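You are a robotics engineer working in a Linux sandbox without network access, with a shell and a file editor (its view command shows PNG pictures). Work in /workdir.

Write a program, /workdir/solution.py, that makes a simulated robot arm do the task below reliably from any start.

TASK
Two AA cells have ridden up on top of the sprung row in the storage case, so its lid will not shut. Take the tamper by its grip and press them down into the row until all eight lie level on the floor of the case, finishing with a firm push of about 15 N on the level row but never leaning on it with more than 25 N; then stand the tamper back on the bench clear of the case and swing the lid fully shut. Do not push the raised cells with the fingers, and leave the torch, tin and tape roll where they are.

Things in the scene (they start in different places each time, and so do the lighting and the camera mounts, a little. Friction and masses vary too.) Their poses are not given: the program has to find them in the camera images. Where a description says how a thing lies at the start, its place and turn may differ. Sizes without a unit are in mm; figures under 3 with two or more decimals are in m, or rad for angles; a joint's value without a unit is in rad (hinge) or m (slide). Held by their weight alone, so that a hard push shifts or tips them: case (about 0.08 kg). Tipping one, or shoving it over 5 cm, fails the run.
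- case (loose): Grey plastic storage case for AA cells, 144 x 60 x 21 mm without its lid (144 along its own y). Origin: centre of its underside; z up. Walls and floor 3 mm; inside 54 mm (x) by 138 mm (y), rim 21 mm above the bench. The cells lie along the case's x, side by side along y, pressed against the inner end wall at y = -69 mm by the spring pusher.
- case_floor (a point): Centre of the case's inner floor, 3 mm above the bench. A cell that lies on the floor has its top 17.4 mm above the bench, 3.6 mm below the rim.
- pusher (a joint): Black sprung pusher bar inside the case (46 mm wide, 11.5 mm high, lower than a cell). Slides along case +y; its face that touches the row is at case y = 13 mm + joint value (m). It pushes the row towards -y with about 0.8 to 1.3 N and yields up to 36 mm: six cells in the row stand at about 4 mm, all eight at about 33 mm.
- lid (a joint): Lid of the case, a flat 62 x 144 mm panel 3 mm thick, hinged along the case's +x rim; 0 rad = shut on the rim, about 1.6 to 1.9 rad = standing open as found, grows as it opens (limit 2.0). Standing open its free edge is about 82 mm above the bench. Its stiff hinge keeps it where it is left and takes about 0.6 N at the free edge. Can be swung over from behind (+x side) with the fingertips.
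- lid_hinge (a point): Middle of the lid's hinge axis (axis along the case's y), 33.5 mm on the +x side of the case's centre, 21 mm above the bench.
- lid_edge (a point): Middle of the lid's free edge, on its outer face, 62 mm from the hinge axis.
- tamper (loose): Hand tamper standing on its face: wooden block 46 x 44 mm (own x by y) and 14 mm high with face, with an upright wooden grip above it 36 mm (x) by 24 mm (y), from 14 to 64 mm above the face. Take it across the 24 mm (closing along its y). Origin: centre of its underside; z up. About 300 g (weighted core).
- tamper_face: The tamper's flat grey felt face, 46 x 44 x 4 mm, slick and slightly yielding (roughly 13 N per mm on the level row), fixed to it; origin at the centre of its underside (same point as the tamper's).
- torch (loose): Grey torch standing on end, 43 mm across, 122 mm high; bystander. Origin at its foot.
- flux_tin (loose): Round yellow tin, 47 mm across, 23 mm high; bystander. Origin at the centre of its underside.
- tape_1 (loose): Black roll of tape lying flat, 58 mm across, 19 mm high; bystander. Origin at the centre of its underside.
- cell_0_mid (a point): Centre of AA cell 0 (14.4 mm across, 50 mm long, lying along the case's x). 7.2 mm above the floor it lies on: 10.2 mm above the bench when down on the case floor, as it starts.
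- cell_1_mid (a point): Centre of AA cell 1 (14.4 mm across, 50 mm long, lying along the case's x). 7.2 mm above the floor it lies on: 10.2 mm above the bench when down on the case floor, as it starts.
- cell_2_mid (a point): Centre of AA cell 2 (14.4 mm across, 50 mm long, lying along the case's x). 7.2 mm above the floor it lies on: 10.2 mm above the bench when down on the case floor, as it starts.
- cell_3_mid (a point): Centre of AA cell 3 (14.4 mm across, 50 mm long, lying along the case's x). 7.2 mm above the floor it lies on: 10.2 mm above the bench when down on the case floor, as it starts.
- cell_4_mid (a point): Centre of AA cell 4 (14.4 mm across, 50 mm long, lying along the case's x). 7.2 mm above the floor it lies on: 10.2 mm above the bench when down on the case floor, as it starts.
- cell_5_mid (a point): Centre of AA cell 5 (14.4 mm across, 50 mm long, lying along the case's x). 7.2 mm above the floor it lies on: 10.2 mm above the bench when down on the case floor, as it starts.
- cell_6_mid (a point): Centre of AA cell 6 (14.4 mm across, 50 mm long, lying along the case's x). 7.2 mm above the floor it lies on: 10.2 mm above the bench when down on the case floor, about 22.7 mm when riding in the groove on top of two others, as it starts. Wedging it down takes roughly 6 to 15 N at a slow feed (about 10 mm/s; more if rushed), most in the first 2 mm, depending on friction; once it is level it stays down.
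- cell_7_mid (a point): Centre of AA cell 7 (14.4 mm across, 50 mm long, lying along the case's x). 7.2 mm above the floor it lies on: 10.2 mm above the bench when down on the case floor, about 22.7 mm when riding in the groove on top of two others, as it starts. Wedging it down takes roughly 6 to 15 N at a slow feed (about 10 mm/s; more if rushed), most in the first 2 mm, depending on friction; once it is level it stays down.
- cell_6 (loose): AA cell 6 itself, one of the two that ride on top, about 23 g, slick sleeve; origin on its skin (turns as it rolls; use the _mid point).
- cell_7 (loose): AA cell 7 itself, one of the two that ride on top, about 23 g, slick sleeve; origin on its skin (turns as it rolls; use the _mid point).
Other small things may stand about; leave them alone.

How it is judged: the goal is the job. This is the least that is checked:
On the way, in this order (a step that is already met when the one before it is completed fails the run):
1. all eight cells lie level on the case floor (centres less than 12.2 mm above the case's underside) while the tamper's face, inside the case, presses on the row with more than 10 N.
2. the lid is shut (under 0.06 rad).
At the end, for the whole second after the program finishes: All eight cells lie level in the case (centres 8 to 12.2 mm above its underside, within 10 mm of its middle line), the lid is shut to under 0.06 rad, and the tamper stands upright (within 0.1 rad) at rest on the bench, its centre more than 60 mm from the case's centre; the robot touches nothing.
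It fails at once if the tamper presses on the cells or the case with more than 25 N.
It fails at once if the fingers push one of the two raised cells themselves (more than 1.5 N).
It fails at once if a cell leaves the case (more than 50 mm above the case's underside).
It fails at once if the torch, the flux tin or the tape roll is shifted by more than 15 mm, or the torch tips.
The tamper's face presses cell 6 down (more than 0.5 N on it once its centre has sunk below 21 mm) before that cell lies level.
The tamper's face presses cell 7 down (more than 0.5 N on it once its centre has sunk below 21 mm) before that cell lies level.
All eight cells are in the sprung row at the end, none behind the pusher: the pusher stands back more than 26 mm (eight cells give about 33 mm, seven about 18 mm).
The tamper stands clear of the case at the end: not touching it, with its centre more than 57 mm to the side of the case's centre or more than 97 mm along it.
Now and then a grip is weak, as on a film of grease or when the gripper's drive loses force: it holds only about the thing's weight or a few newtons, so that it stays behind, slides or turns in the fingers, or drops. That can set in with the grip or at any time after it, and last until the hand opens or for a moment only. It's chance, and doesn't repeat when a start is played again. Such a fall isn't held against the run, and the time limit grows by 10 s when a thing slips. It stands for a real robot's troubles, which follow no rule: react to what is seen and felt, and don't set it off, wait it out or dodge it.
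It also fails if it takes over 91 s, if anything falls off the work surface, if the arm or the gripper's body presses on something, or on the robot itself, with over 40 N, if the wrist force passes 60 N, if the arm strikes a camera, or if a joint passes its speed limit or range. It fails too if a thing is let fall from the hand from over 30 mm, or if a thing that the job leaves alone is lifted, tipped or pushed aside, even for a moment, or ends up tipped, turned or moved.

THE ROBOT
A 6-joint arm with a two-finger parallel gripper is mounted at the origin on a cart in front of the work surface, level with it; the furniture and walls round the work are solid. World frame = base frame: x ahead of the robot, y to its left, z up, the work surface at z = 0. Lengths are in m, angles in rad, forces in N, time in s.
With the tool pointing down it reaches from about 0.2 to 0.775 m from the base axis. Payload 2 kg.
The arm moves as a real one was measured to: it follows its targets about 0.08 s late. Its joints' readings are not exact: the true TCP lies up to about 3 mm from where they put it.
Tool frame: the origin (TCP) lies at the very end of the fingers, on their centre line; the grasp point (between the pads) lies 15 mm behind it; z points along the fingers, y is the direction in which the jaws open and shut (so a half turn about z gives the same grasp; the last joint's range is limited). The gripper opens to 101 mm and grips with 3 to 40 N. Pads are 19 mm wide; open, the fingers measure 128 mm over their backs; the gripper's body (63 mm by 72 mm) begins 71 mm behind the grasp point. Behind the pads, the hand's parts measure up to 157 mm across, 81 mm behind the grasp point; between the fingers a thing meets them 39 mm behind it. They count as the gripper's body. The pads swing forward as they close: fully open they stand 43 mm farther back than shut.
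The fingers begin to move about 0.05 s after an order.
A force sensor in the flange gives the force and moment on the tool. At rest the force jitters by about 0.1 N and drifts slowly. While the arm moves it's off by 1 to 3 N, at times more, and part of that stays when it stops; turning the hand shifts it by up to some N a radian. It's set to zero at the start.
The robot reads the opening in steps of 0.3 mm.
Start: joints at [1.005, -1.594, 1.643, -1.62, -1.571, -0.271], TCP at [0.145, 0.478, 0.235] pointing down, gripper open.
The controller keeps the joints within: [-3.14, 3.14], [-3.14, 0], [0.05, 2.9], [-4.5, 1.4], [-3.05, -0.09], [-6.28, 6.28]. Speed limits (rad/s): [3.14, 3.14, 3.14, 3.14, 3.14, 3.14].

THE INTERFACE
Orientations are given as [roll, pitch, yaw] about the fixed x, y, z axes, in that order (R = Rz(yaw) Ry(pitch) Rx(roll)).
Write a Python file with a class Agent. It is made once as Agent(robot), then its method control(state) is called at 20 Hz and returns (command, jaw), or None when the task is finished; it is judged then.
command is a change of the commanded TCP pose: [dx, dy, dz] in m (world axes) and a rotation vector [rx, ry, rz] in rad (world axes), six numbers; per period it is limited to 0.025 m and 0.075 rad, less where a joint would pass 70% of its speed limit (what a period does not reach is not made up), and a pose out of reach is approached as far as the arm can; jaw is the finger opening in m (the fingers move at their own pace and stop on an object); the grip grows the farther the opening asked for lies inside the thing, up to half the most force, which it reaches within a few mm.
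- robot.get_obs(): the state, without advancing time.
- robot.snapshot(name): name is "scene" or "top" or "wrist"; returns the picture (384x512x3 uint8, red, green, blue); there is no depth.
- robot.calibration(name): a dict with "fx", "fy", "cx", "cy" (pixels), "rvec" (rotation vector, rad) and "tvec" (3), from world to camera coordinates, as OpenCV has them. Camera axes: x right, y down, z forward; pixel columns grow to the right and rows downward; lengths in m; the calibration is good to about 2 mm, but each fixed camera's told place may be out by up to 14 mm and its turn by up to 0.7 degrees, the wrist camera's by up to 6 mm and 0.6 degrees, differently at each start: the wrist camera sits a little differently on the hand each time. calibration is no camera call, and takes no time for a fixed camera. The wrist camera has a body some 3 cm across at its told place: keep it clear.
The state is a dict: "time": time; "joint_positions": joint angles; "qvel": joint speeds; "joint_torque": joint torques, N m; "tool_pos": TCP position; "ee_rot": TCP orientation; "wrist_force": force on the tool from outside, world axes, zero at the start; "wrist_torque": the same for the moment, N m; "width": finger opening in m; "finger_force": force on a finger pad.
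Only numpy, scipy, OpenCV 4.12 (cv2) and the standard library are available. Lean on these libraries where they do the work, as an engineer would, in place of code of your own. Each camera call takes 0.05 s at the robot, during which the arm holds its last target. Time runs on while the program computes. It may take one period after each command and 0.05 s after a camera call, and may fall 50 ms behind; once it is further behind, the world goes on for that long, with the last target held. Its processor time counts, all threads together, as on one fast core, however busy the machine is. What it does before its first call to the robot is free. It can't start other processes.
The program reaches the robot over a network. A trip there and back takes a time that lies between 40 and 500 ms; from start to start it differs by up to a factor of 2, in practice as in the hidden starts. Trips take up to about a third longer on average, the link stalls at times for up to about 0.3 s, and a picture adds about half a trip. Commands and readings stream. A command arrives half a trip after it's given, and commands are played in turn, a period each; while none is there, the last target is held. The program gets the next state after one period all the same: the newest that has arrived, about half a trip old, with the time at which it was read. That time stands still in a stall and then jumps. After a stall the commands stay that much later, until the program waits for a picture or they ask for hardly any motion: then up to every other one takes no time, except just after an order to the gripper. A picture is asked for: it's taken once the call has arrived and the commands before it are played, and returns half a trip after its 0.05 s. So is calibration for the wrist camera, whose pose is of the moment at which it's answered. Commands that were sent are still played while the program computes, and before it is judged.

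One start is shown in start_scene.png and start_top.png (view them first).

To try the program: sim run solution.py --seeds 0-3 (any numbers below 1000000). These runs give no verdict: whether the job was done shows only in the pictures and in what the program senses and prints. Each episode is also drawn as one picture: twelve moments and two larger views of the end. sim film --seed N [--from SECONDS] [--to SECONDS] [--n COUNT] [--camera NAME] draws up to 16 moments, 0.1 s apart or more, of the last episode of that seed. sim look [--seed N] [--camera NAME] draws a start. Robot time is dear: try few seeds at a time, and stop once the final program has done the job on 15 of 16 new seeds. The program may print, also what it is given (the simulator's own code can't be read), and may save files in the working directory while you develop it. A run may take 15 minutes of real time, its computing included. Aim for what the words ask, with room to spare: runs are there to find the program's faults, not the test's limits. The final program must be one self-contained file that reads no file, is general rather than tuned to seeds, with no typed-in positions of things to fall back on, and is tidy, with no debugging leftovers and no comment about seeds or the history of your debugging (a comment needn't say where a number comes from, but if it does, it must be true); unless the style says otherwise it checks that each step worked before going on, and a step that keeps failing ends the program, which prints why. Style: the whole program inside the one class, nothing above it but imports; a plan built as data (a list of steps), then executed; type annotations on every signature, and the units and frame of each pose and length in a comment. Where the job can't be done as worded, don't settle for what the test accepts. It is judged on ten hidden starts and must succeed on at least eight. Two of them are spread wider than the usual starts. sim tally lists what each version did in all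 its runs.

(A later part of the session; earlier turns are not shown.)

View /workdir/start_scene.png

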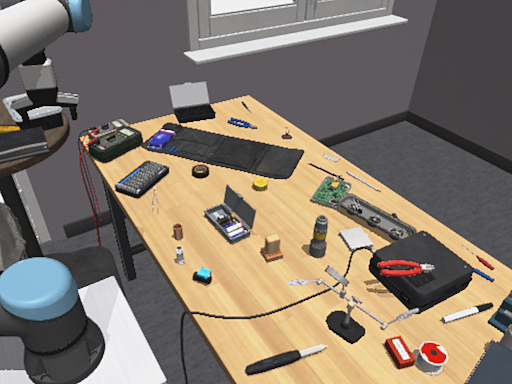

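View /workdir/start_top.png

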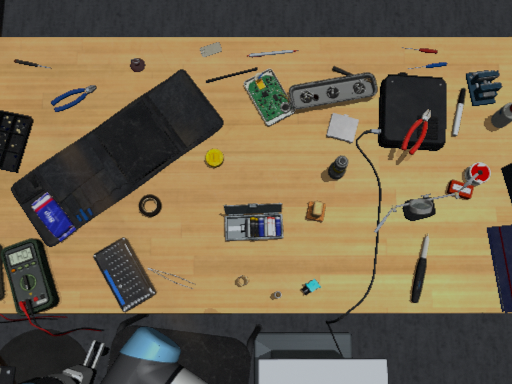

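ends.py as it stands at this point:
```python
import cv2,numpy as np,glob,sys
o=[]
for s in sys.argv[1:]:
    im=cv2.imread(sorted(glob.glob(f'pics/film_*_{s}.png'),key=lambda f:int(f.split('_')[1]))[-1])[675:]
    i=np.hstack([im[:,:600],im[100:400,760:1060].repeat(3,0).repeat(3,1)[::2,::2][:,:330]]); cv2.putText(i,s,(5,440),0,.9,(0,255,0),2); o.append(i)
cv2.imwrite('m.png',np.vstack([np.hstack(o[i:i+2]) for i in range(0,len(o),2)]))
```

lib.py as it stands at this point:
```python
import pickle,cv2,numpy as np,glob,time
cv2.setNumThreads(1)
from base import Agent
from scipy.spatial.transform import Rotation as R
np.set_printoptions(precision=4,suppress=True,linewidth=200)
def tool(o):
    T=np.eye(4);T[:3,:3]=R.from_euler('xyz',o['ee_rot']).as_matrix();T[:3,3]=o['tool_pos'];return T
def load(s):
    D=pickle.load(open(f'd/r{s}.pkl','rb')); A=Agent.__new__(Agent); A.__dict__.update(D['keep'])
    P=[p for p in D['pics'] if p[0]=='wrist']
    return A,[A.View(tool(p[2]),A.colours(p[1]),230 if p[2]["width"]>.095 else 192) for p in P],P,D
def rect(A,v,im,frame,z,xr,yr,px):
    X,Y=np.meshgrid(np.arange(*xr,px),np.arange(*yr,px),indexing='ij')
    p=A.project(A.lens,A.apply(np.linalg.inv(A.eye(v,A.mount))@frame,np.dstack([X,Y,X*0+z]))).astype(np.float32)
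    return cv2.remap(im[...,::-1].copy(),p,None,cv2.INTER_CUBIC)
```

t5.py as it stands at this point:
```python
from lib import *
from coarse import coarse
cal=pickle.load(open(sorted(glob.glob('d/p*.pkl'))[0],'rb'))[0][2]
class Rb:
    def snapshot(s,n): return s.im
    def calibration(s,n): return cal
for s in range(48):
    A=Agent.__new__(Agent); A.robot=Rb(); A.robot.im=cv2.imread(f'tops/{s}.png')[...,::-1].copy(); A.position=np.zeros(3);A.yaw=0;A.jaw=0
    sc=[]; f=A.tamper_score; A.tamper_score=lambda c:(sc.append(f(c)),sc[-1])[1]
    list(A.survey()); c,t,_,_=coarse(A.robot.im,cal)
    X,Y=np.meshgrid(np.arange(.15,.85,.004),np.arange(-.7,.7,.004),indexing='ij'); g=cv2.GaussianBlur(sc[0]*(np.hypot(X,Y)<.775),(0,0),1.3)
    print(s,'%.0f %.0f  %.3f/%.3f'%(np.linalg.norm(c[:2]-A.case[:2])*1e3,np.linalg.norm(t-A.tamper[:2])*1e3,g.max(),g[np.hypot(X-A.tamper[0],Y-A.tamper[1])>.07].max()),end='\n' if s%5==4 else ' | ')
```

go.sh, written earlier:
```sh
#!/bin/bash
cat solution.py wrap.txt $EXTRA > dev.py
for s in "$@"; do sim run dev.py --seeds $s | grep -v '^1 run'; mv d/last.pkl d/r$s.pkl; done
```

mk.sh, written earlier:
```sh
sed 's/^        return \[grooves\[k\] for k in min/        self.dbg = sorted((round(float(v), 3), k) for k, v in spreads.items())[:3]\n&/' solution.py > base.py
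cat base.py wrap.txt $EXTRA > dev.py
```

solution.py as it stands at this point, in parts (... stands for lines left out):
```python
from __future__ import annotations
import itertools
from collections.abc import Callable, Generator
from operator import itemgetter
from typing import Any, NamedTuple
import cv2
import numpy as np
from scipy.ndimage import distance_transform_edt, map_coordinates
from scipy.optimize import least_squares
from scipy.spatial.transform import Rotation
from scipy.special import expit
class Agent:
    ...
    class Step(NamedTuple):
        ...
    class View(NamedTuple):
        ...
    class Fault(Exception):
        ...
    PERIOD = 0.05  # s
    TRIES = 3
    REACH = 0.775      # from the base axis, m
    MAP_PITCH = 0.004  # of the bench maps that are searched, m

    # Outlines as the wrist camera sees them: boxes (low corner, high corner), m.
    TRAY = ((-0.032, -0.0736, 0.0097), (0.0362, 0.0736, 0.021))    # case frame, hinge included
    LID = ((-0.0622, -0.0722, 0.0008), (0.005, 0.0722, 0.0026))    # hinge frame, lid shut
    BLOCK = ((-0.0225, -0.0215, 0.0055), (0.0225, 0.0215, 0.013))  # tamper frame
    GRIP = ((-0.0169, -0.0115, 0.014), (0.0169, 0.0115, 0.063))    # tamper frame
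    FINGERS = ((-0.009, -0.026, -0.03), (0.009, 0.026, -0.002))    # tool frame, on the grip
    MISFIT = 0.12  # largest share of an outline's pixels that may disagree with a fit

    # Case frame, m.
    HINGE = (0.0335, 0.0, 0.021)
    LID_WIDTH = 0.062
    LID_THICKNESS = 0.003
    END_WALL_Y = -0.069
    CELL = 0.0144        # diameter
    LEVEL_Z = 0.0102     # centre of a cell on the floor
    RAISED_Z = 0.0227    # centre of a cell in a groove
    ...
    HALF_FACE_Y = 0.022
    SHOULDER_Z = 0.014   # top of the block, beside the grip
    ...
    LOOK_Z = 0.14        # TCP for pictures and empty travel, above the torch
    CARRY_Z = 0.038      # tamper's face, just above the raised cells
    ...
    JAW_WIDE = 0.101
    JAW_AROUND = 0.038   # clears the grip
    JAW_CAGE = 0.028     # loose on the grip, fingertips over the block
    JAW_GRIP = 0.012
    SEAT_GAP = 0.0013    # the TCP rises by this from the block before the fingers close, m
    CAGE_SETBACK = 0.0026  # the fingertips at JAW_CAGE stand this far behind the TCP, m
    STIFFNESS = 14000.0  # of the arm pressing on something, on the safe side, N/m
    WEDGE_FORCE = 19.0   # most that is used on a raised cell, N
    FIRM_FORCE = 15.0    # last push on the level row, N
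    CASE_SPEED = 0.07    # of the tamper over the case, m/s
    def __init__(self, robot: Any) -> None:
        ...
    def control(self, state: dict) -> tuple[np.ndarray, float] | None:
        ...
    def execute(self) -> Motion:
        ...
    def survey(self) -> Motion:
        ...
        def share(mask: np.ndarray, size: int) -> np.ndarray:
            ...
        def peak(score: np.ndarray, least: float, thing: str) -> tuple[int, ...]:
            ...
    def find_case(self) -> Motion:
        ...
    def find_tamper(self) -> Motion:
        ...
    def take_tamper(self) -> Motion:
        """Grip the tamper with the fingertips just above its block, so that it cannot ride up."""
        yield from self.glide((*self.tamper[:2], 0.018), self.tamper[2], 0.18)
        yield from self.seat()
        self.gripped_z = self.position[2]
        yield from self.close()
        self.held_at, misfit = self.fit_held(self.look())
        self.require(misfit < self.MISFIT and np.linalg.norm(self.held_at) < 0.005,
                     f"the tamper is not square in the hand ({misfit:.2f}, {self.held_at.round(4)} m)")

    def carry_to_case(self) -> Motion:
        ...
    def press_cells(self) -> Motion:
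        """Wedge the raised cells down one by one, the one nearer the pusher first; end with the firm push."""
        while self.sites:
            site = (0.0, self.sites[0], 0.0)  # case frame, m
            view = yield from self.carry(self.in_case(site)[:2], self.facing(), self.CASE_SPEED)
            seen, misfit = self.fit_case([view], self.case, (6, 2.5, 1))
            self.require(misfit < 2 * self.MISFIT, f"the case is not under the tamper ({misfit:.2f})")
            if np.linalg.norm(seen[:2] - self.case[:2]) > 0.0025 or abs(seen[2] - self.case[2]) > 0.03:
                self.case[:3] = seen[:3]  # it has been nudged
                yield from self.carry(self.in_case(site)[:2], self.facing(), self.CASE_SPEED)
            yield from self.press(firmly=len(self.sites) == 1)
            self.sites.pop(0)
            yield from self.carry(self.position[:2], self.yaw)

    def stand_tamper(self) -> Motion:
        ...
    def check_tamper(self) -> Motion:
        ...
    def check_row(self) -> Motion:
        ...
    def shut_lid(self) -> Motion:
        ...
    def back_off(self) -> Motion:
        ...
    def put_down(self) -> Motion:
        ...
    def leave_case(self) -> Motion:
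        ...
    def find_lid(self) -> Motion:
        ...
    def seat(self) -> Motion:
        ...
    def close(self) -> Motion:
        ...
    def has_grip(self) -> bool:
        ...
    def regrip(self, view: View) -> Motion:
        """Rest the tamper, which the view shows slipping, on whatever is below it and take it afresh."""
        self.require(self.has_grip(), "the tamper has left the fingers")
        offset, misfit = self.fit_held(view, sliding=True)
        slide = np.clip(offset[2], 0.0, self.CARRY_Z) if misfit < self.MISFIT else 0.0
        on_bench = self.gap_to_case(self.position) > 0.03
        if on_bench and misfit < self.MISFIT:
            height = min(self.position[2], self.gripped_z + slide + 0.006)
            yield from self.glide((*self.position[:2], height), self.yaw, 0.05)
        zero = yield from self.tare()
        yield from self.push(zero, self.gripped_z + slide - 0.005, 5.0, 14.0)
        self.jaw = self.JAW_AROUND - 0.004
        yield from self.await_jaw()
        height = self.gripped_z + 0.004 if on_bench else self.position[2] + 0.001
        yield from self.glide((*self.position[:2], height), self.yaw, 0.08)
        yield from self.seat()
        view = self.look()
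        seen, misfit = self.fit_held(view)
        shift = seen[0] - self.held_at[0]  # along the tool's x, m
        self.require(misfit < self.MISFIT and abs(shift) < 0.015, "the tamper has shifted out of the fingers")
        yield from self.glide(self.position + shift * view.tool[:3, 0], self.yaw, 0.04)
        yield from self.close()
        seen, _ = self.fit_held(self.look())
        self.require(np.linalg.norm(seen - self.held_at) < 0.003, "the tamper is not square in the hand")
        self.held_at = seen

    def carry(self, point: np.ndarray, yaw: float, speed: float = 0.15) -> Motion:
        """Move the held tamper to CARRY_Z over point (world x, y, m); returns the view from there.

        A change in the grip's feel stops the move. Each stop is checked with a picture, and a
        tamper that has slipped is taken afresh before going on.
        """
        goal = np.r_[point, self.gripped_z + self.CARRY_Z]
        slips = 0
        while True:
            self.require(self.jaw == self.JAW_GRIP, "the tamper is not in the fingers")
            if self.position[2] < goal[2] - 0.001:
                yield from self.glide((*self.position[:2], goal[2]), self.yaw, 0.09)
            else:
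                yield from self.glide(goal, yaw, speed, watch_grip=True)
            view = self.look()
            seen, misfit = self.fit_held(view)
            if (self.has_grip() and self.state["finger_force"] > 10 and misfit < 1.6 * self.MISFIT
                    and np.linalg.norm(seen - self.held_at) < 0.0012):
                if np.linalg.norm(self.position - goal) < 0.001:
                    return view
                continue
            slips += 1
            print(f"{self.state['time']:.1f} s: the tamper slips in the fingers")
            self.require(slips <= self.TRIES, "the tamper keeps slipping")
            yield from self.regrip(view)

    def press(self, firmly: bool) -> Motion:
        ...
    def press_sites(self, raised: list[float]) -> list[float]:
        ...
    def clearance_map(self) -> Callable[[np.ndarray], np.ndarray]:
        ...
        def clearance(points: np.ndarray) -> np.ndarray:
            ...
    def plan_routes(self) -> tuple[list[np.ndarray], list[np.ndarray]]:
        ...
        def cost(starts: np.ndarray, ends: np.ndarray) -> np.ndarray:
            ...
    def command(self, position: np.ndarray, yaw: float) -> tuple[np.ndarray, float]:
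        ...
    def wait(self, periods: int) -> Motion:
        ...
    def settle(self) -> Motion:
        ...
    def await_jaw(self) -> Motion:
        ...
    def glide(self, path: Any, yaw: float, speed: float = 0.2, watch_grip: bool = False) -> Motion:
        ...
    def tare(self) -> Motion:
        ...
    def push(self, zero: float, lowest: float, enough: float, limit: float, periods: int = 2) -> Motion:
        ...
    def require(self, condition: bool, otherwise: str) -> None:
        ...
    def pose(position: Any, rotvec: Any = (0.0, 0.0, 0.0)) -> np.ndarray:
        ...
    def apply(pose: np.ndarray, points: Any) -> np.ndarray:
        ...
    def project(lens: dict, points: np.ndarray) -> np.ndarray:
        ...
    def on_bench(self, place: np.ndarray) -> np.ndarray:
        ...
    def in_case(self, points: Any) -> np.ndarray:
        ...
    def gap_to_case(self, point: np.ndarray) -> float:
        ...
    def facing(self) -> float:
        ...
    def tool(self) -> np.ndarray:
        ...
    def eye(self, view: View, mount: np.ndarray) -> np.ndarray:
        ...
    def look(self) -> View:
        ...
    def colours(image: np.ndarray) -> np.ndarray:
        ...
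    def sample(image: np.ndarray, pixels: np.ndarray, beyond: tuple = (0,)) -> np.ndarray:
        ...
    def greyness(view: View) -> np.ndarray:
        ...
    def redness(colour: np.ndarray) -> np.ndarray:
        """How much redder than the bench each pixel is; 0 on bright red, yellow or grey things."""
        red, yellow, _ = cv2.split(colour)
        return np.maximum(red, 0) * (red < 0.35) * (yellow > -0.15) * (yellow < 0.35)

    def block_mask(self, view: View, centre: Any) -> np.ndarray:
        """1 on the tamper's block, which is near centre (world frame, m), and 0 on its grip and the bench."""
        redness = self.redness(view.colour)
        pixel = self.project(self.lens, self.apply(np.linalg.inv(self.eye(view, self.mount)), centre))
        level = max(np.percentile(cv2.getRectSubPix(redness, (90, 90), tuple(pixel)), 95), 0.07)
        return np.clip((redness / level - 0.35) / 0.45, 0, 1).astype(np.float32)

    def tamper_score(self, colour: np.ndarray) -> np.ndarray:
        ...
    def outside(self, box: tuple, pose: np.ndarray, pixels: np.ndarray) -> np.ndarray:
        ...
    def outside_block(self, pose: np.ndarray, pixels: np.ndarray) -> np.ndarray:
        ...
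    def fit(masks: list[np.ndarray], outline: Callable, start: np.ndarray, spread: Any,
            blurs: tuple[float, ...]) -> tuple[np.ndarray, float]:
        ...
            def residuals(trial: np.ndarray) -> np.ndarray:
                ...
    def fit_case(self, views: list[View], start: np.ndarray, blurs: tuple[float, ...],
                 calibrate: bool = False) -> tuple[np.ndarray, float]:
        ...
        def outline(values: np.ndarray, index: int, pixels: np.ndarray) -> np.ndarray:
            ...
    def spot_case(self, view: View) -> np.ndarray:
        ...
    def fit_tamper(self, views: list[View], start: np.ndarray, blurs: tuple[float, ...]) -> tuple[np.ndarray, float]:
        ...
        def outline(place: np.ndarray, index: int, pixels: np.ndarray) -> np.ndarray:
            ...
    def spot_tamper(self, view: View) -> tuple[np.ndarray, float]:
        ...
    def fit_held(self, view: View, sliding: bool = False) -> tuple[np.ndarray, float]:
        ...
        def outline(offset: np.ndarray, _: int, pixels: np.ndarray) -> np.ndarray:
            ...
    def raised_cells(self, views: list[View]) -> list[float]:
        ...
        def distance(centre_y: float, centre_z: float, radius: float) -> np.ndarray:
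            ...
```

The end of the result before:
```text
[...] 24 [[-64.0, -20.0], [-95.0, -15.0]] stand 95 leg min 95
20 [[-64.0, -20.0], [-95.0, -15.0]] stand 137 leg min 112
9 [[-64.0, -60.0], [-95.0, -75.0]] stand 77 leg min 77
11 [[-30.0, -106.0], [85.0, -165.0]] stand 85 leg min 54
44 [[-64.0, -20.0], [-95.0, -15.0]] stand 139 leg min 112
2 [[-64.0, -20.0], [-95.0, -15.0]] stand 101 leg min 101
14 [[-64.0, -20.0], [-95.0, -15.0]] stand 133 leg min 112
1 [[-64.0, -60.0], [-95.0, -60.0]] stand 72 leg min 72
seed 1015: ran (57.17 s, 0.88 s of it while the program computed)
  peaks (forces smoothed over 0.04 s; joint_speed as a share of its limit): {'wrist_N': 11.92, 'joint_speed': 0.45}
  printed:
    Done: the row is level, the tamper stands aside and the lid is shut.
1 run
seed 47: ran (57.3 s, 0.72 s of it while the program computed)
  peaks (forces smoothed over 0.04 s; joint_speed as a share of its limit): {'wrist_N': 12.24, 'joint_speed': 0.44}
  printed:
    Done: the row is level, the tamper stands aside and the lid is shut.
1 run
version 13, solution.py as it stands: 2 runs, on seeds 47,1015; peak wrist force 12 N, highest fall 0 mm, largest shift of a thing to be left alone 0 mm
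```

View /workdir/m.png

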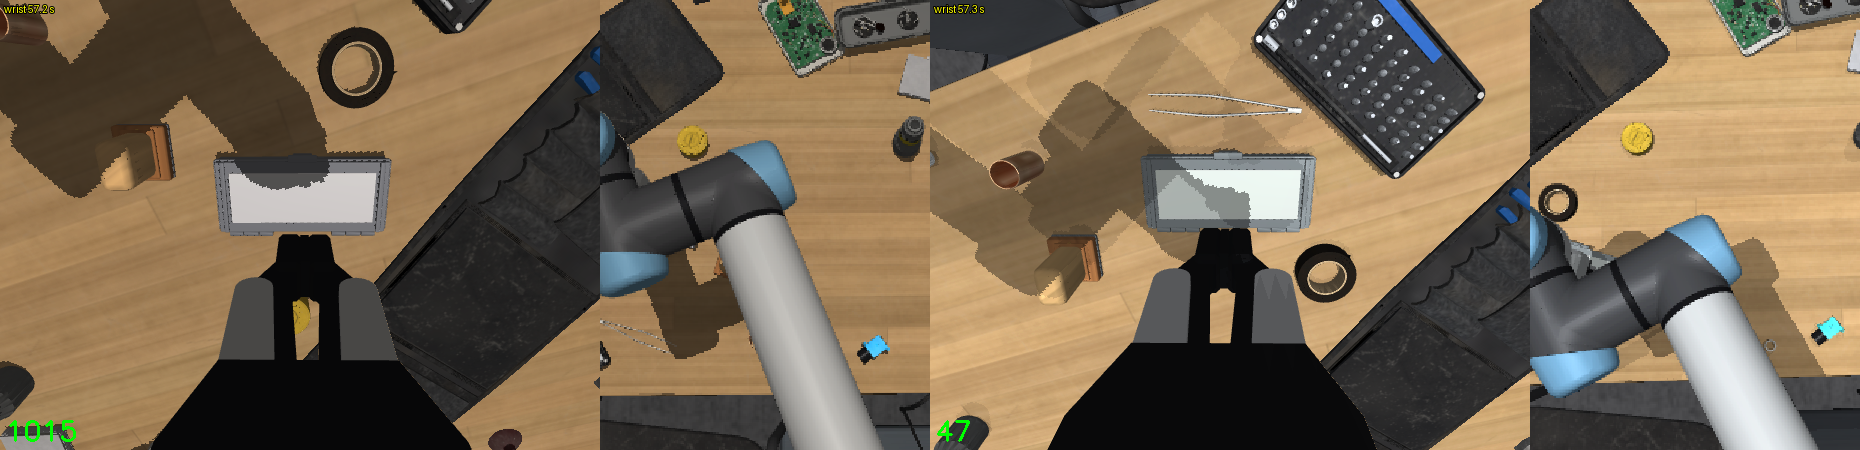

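```bash
cd /workdir; sim run solution.py --seeds 2000-2007 | grep -v drawn; sim tally | tail -1; python3 ends.py $(seq 2000 2007)
```

View /workdir/m.png

```text
seed 2000: ran (31.88 s, 0.85 s of it while the program computed)
  peaks (forces smoothed over 0.04 s; joint_speed as a share of its limit): {'wrist_N': 12.97, 'joint_speed': 0.44}
  printed:
    15.8 s: 'take tamper' failed: the tamper is not square in the hand (0.16, [-0.0002  0.0001  0.    ] m)
    22.3 s: 'take tamper' failed: the tamper is not square in the hand (0.18, [-0.0006  0.0001  0.    ] m)
    29.0 s: 'take tamper' failed: the tamper is not square in the hand (0.18, [-0.0004  0.0003  0.    ] m)
    Giving up: 'take tamper' failed 3 times: the tamper is not square in the hand (0.18, [-0.0004  0.0003  0.    ] m)
seed 2001: ran (54.4 s, 0.68 s of it while the program computed)
  peaks (forces smoothed over 0.04 s; joint_speed as a share of its limit): {'wrist_N': 11.23, 'joint_speed': 0.44}
  printed:
    Done: the row is level, the tamper stands aside and the lid is shut.
seed 2002: ran (55.96 s, 0.74 s of it while the program computed)
  peaks (forces smoothed over 0.04 s; joint_speed as a share of its limit): {'wrist_N': 12.53, 'joint_speed': 0.44}
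  printed:
    Done: the row is level, the tamper stands aside and the lid is shut.
seed 2003: ran (53.39 s, 0.87 s of it while the program computed)
  peaks (forces smoothed over 0.04 s; joint_speed as a share of its limit): {'wrist_N': 12.65, 'joint_speed': 0.48}
  printed:
    Done: the row is level, the tamper stands aside and the lid is shut.
seed 2004: ran (54.38 s, 0.79 s of it while the program computed)
  peaks (forces smoothed over 0.04 s; joint_speed as a share of its limit): {'wrist_N': 11.1, 'joint_speed': 0.44}
  printed:
    Done: the row is level, the tamper stands aside and the lid is shut.
seed 2005: ran (53.29 s, 0.79 s of it while the program computed)
  peaks (forces smoothed over 0.04 s; joint_speed as a share of its limit): {'wrist_N': 14.64, 'joint_speed': 0.49}
  printed:
    Done: the row is level, the tamper stands aside and the lid is shut.
seed 2006: ran (60.05 s, 0.61 s of it while the program computed)
  peaks (forces smoothed over 0.04 s; joint_speed as a share of its limit): {'wrist_N': 12.14, 'joint_speed': 0.44}
  printed:
    Done: the row is level, the tamper stands aside and the lid is shut.
seed 2007: ran (57.53 s, 0.8 s of it while the program computed)
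  peaks (forces smoothed over 0.04 s; joint_speed as a share of its limit): {'wrist_N': 13.17, 'joint_speed': 0.44}
  printed:
    Done: the row is level, the tamper stands aside and the lid is shut.
8 run
version 13, solution.py as it stands: 10 runs, on seeds 47,1015,2000-2007; peak wrist force 15 N, highest fall 0 mm, largest shift of a thing to be left alone 0 mm
```

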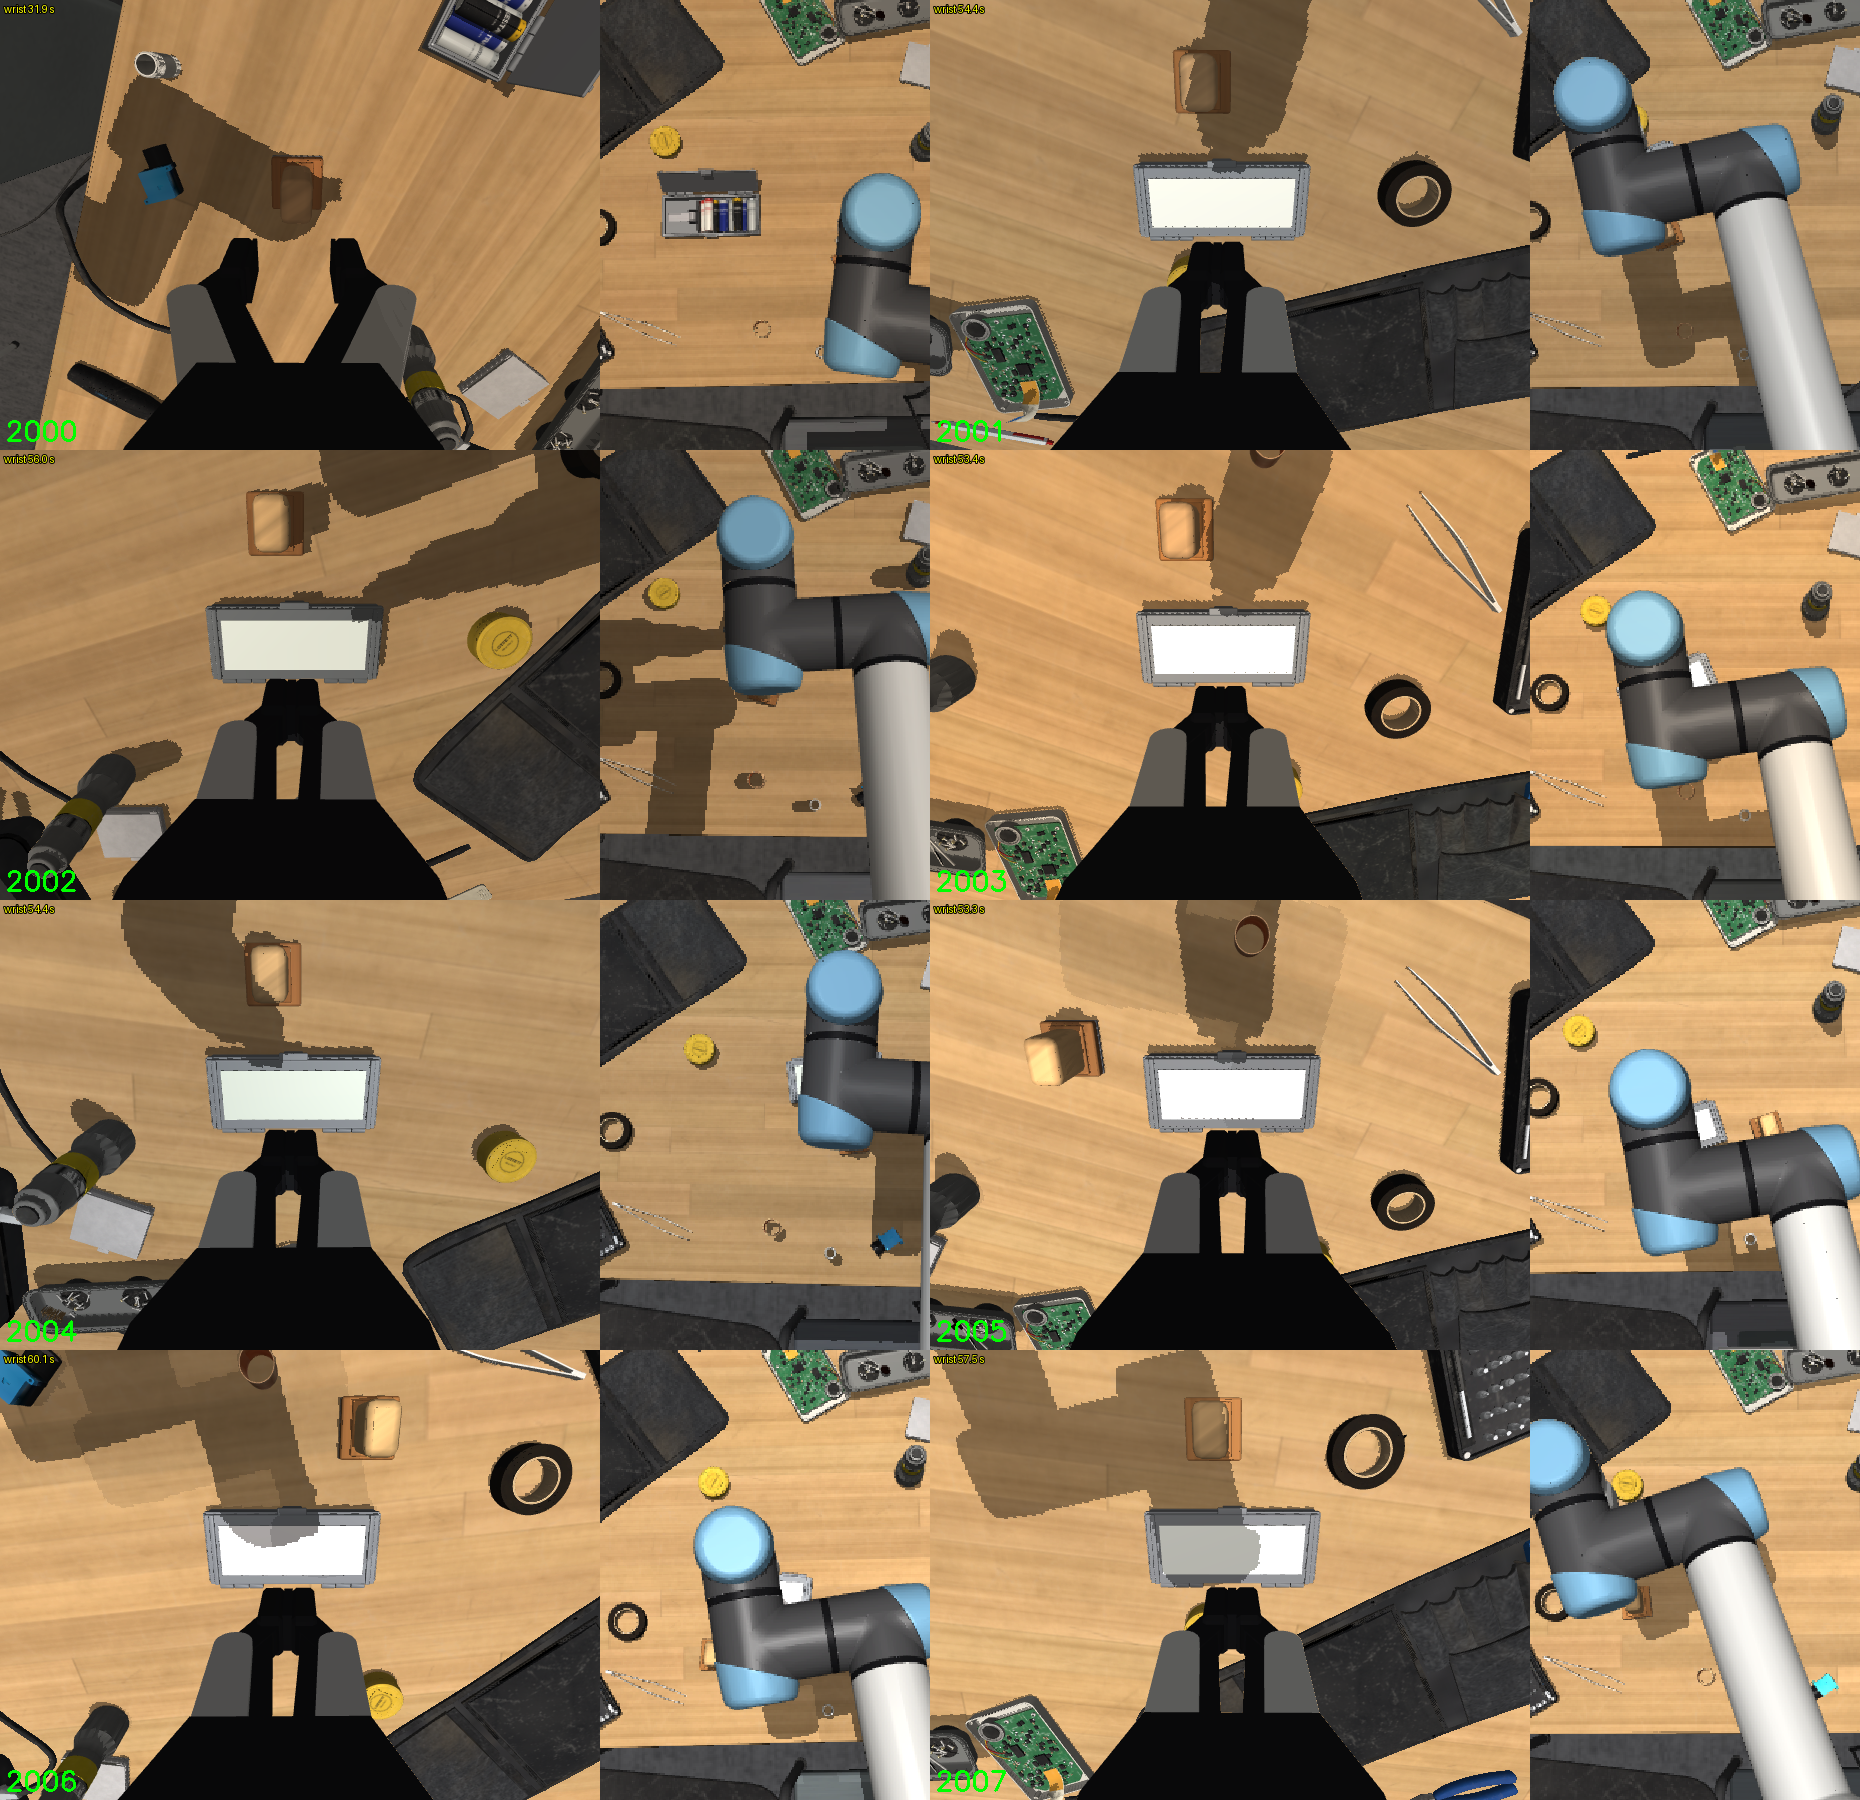

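```bash
cd /workdir; cat > stop.txt <<'E'

Agent.TRIES=1
E
EXTRA=stop.txt ./go.sh 2000 | cut -c1-200; cat > t11.py <<'E'
from lib import *
import sys
rows=[]
for s,idx in ((2000,(3,4,5)),(1015,(5,9,11))):
    A,V,P,D=load(s); o=[]
    for i in idx:
        v,p=V[i],P[i]; c=lambda i:cv2.resize(np.ascontiguousarray(i[110:210,195:315]),None,fx=2.6,fy=2.6,interpolation=cv2.INTER_NEAREST); g=lambda m:np.clip(np.dstack([m]*3),0,255).astype(np.uint8)
        ctr=v.tool[:3,3] if i>4 else (*V[4].tool[:2,3],0.01)
        o.append(np.vstack([c(p[1][...,::-1]),c(g(A.block_mask(v,ctr)*255)),c(g(128+v.colour[...,0]*500)),c(g(128+v.colour[...,1]*400))]))
    rows+=o
cv2.imwrite('m.png',np.hstack(rows))
E
python3 t11.py
```

View /workdir/m.png

```text
seed 2000: ran (18.41 s, 0.41 s of it while the program computed)
  peaks (forces smoothed over 0.04 s; joint_speed as a share of its limit): {'wrist_N': 11.23, 'joint_speed': 0.44}
  printed:
       6.4 case [ 0.5136  0.2706 -0.001   1.8857] 0.026 d [ 0.8 -0.4  9.3] [ 0.8129 -2.3901  1.2966 -8.2207 -1.0804 -0.325 ]
       6.4 raised [(0.0366, (1, 4)), (0.0429, (1,)), (0.0438, (1, 3))]
       11.4 tamper [0.4342 0.0628 1.9397] 0.039
       15.1 push True 1.9s z-grip 11.9 peak 7.2 end 7.2
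    15.7 s: 'take tamper' failed: the tamper is not square in the hand (0.15, [0. 0. 0.] m)
    Giving up: 'take tamper' failed 1 times: the tamper is not square in the hand (0.15, [0. 0. 0.] m)
       held 15.7:(0.0 0.0 0 0.15)
seed 2000 drawn, picture: /workdir/pics/film_43_2000.png
```

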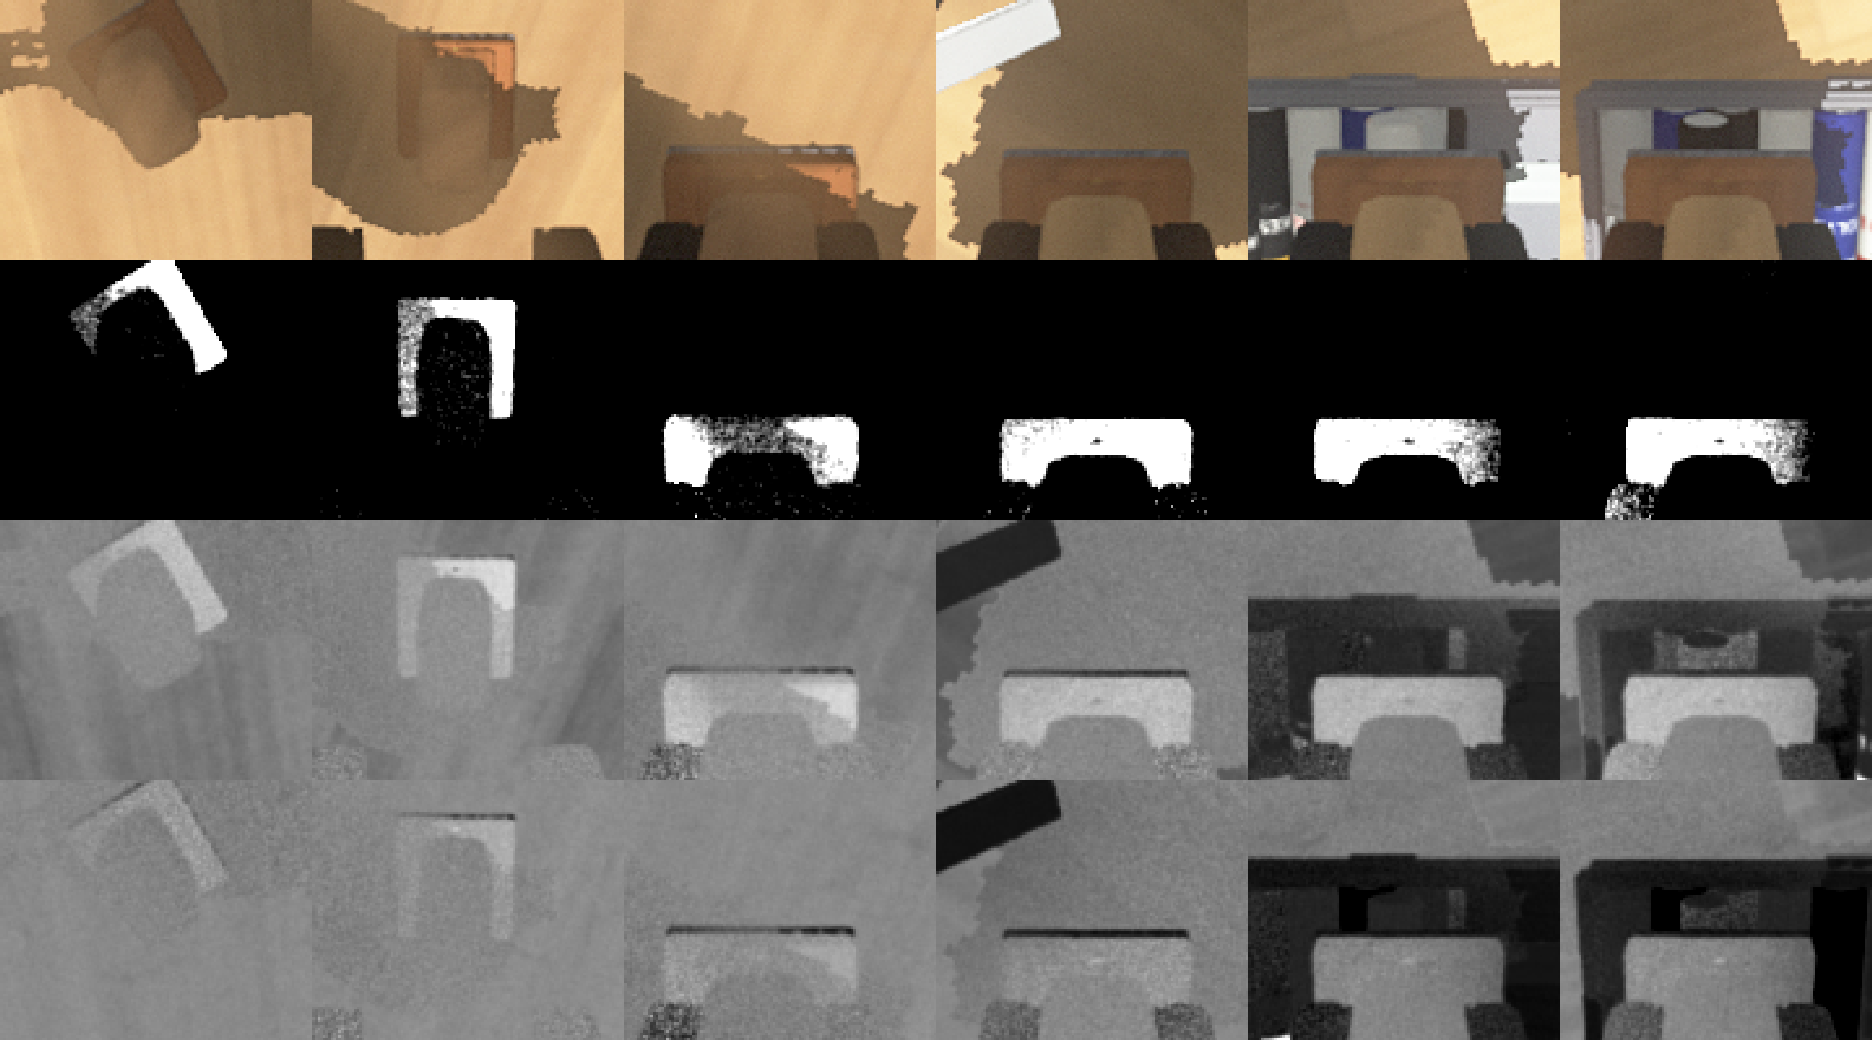

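```bash
cd /workdir; cat > t12.py <<'E'
from lib import *
for f in sorted(glob.glob('d/r*.pkl')):
    s=f[3:-4]; A,V,P,D=load(s); H=[v for v,p in zip(V,P) if abs(p[2]['width']-.024)<.002]
    r=np.array([np.r_[o[:2]*1e3,m] for o,m in map(A.fit_held,H)]); d=np.linalg.norm(r[:,:2]-r[0,:2],axis=1); ok=d<1.2
    A.tamper=V[4].tool[:3,3].copy(); st=[A.spot_tamper(v) for v in V[3:5]]
    print(s,'held drift %.2f misfit %.2f'%(d[ok].max(),r[ok,2].max()),'slips',[(round(float(x),1),round(float(A.fit_held(v,True)[0][2]*1e3))) for x,v in zip(d,H) if x>=1.2],'standing %.3f %.3f  diff %.1f'%(st[0][1],st[1][1],np.linalg.norm(st[0][0][:2]-st[1][0][:2])*1e3))
E
. ./mk.sh; echo before; python3 t12.py
python3 - <<'E'
s=open('solution.py').read()
def rep(a,b):
    global s
    assert a in s,a; s=s.replace(a,b)
rep("max(np.percentile(cv2.getRectSubPix(redness, (90, 90), tuple(pixel)), 95), 0.07)","np.clip(np.percentile(cv2.getRectSubPix(redness, (90, 90), tuple(pixel)), 95), 0.065, 0.09)")
rep("(yellow > -0.15) * (yellow < 0.35)","(yellow > -0.3) * (yellow < 0.35)")
rep("    MISFIT = 0.12  # largest share of an outline's pixels that may disagree with a fit\n","    MISFIT = 0.12        # largest share of an outline's pixels that may disagree with a fit\n    CLOSE_MISFIT = 0.25  # the same close under the hand, where shade and glare blur the colours\n")
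rep("misfit < self.MISFIT and np.linalg.norm(self.held_at)","misfit < self.CLOSE_MISFIT and np.linalg.norm(self.held_at)")
rep("misfit < 2 * self.MISFIT","misfit < self.CLOSE_MISFIT"); rep("1.6 * self.MISFIT","self.CLOSE_MISFIT")
rep("misfit < self.MISFIT and abs(shift)","misfit < self.CLOSE_MISFIT and abs(shift)")
open('solution.py','w').write(s)
E
. ./mk.sh; echo after; python3 t12.py; python3 t5.py | tr '|' '\n' | awk '{split($4,a,"/"); if($3>15||a[2]>0.3*a[1])print}'; awk 'length>120' solution.py; python3 t11.py
```

View /workdir/m.png

```text
before
1 held drift 0.39 misfit 0.00 slips [] standing 0.000 0.001  diff 1.6
1015 held drift 0.65 misfit 0.09 slips [] standing 0.001 0.000  diff 0.9
11 held drift 0.58 misfit 0.00 slips [(6.2, 18)] standing 0.003 0.000  diff 0.4
14 held drift 0.69 misfit 0.02 slips [] standing 0.000 0.000  diff 0.6
2 held drift 0.38 misfit 0.00 slips [] standing 0.000 0.000  diff 0.8
20 held drift 0.13 misfit 0.02 slips [(12.3, 38)] standing 0.000 0.001  diff 0.4
2000 held drift 0.00 misfit 0.15 slips [] standing 0.043 0.002  diff 0.8
24 held drift 0.33 misfit 0.03 slips [(8.6, 39)] standing 0.000 0.000  diff 0.5
32 held drift 0.19 misfit 0.03 slips [] standing 0.000 0.000  diff 0.7
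44 held drift 0.19 misfit 0.02 slips [(6.5, 22)] standing 0.000 0.000  diff 0.3
47 held drift 0.37 misfit 0.03 slips [(5.3, 18)] standing 0.000 0.000  diff 0.3
9 held drift 0.59 misfit 0.07 slips [(12.7, 38), (1.4, 5)] standing 0.005 0.000  diff 0.9
after
1 held drift 0.42 misfit 0.04 slips [] standing 0.001 0.002  diff 1.5
1015 held drift 0.61 misfit 0.08 slips [] standing 0.001 0.000  diff 0.9
11 held drift 0.50 misfit 0.01 slips [(6.3, 16)] standing 0.001 0.000  diff 0.5
14 held drift 0.66 misfit 0.02 slips [] standing 0.000 0.000  diff 0.6
2 held drift 0.38 misfit 0.01 slips [] standing 0.001 0.001  diff 0.9
20 held drift 0.13 misfit 0.03 slips [(12.3, 36)] standing 0.001 0.001  diff 0.5
2000 held drift 0.00 misfit 0.02 slips [] standing 0.001 0.001  diff 0.7
24 held drift 0.30 misfit 0.04 slips [(8.8, 38)] standing 0.001 0.000  diff 0.4
32 held drift 0.27 misfit 0.03 slips [] standing 0.001 0.000  diff 0.8
44 held drift 0.19 misfit 0.02 slips [(6.4, 21)] standing 0.001 0.000  diff 0.2
47 held drift 0.31 misfit 0.04 slips [(5.5, 15)] standing 0.002 0.002  diff 0.3
9 held drift 0.53 misfit 0.04 slips [(12.5, 38), (1.4, 3)] standing 0.002 0.002  diff 0.9
```

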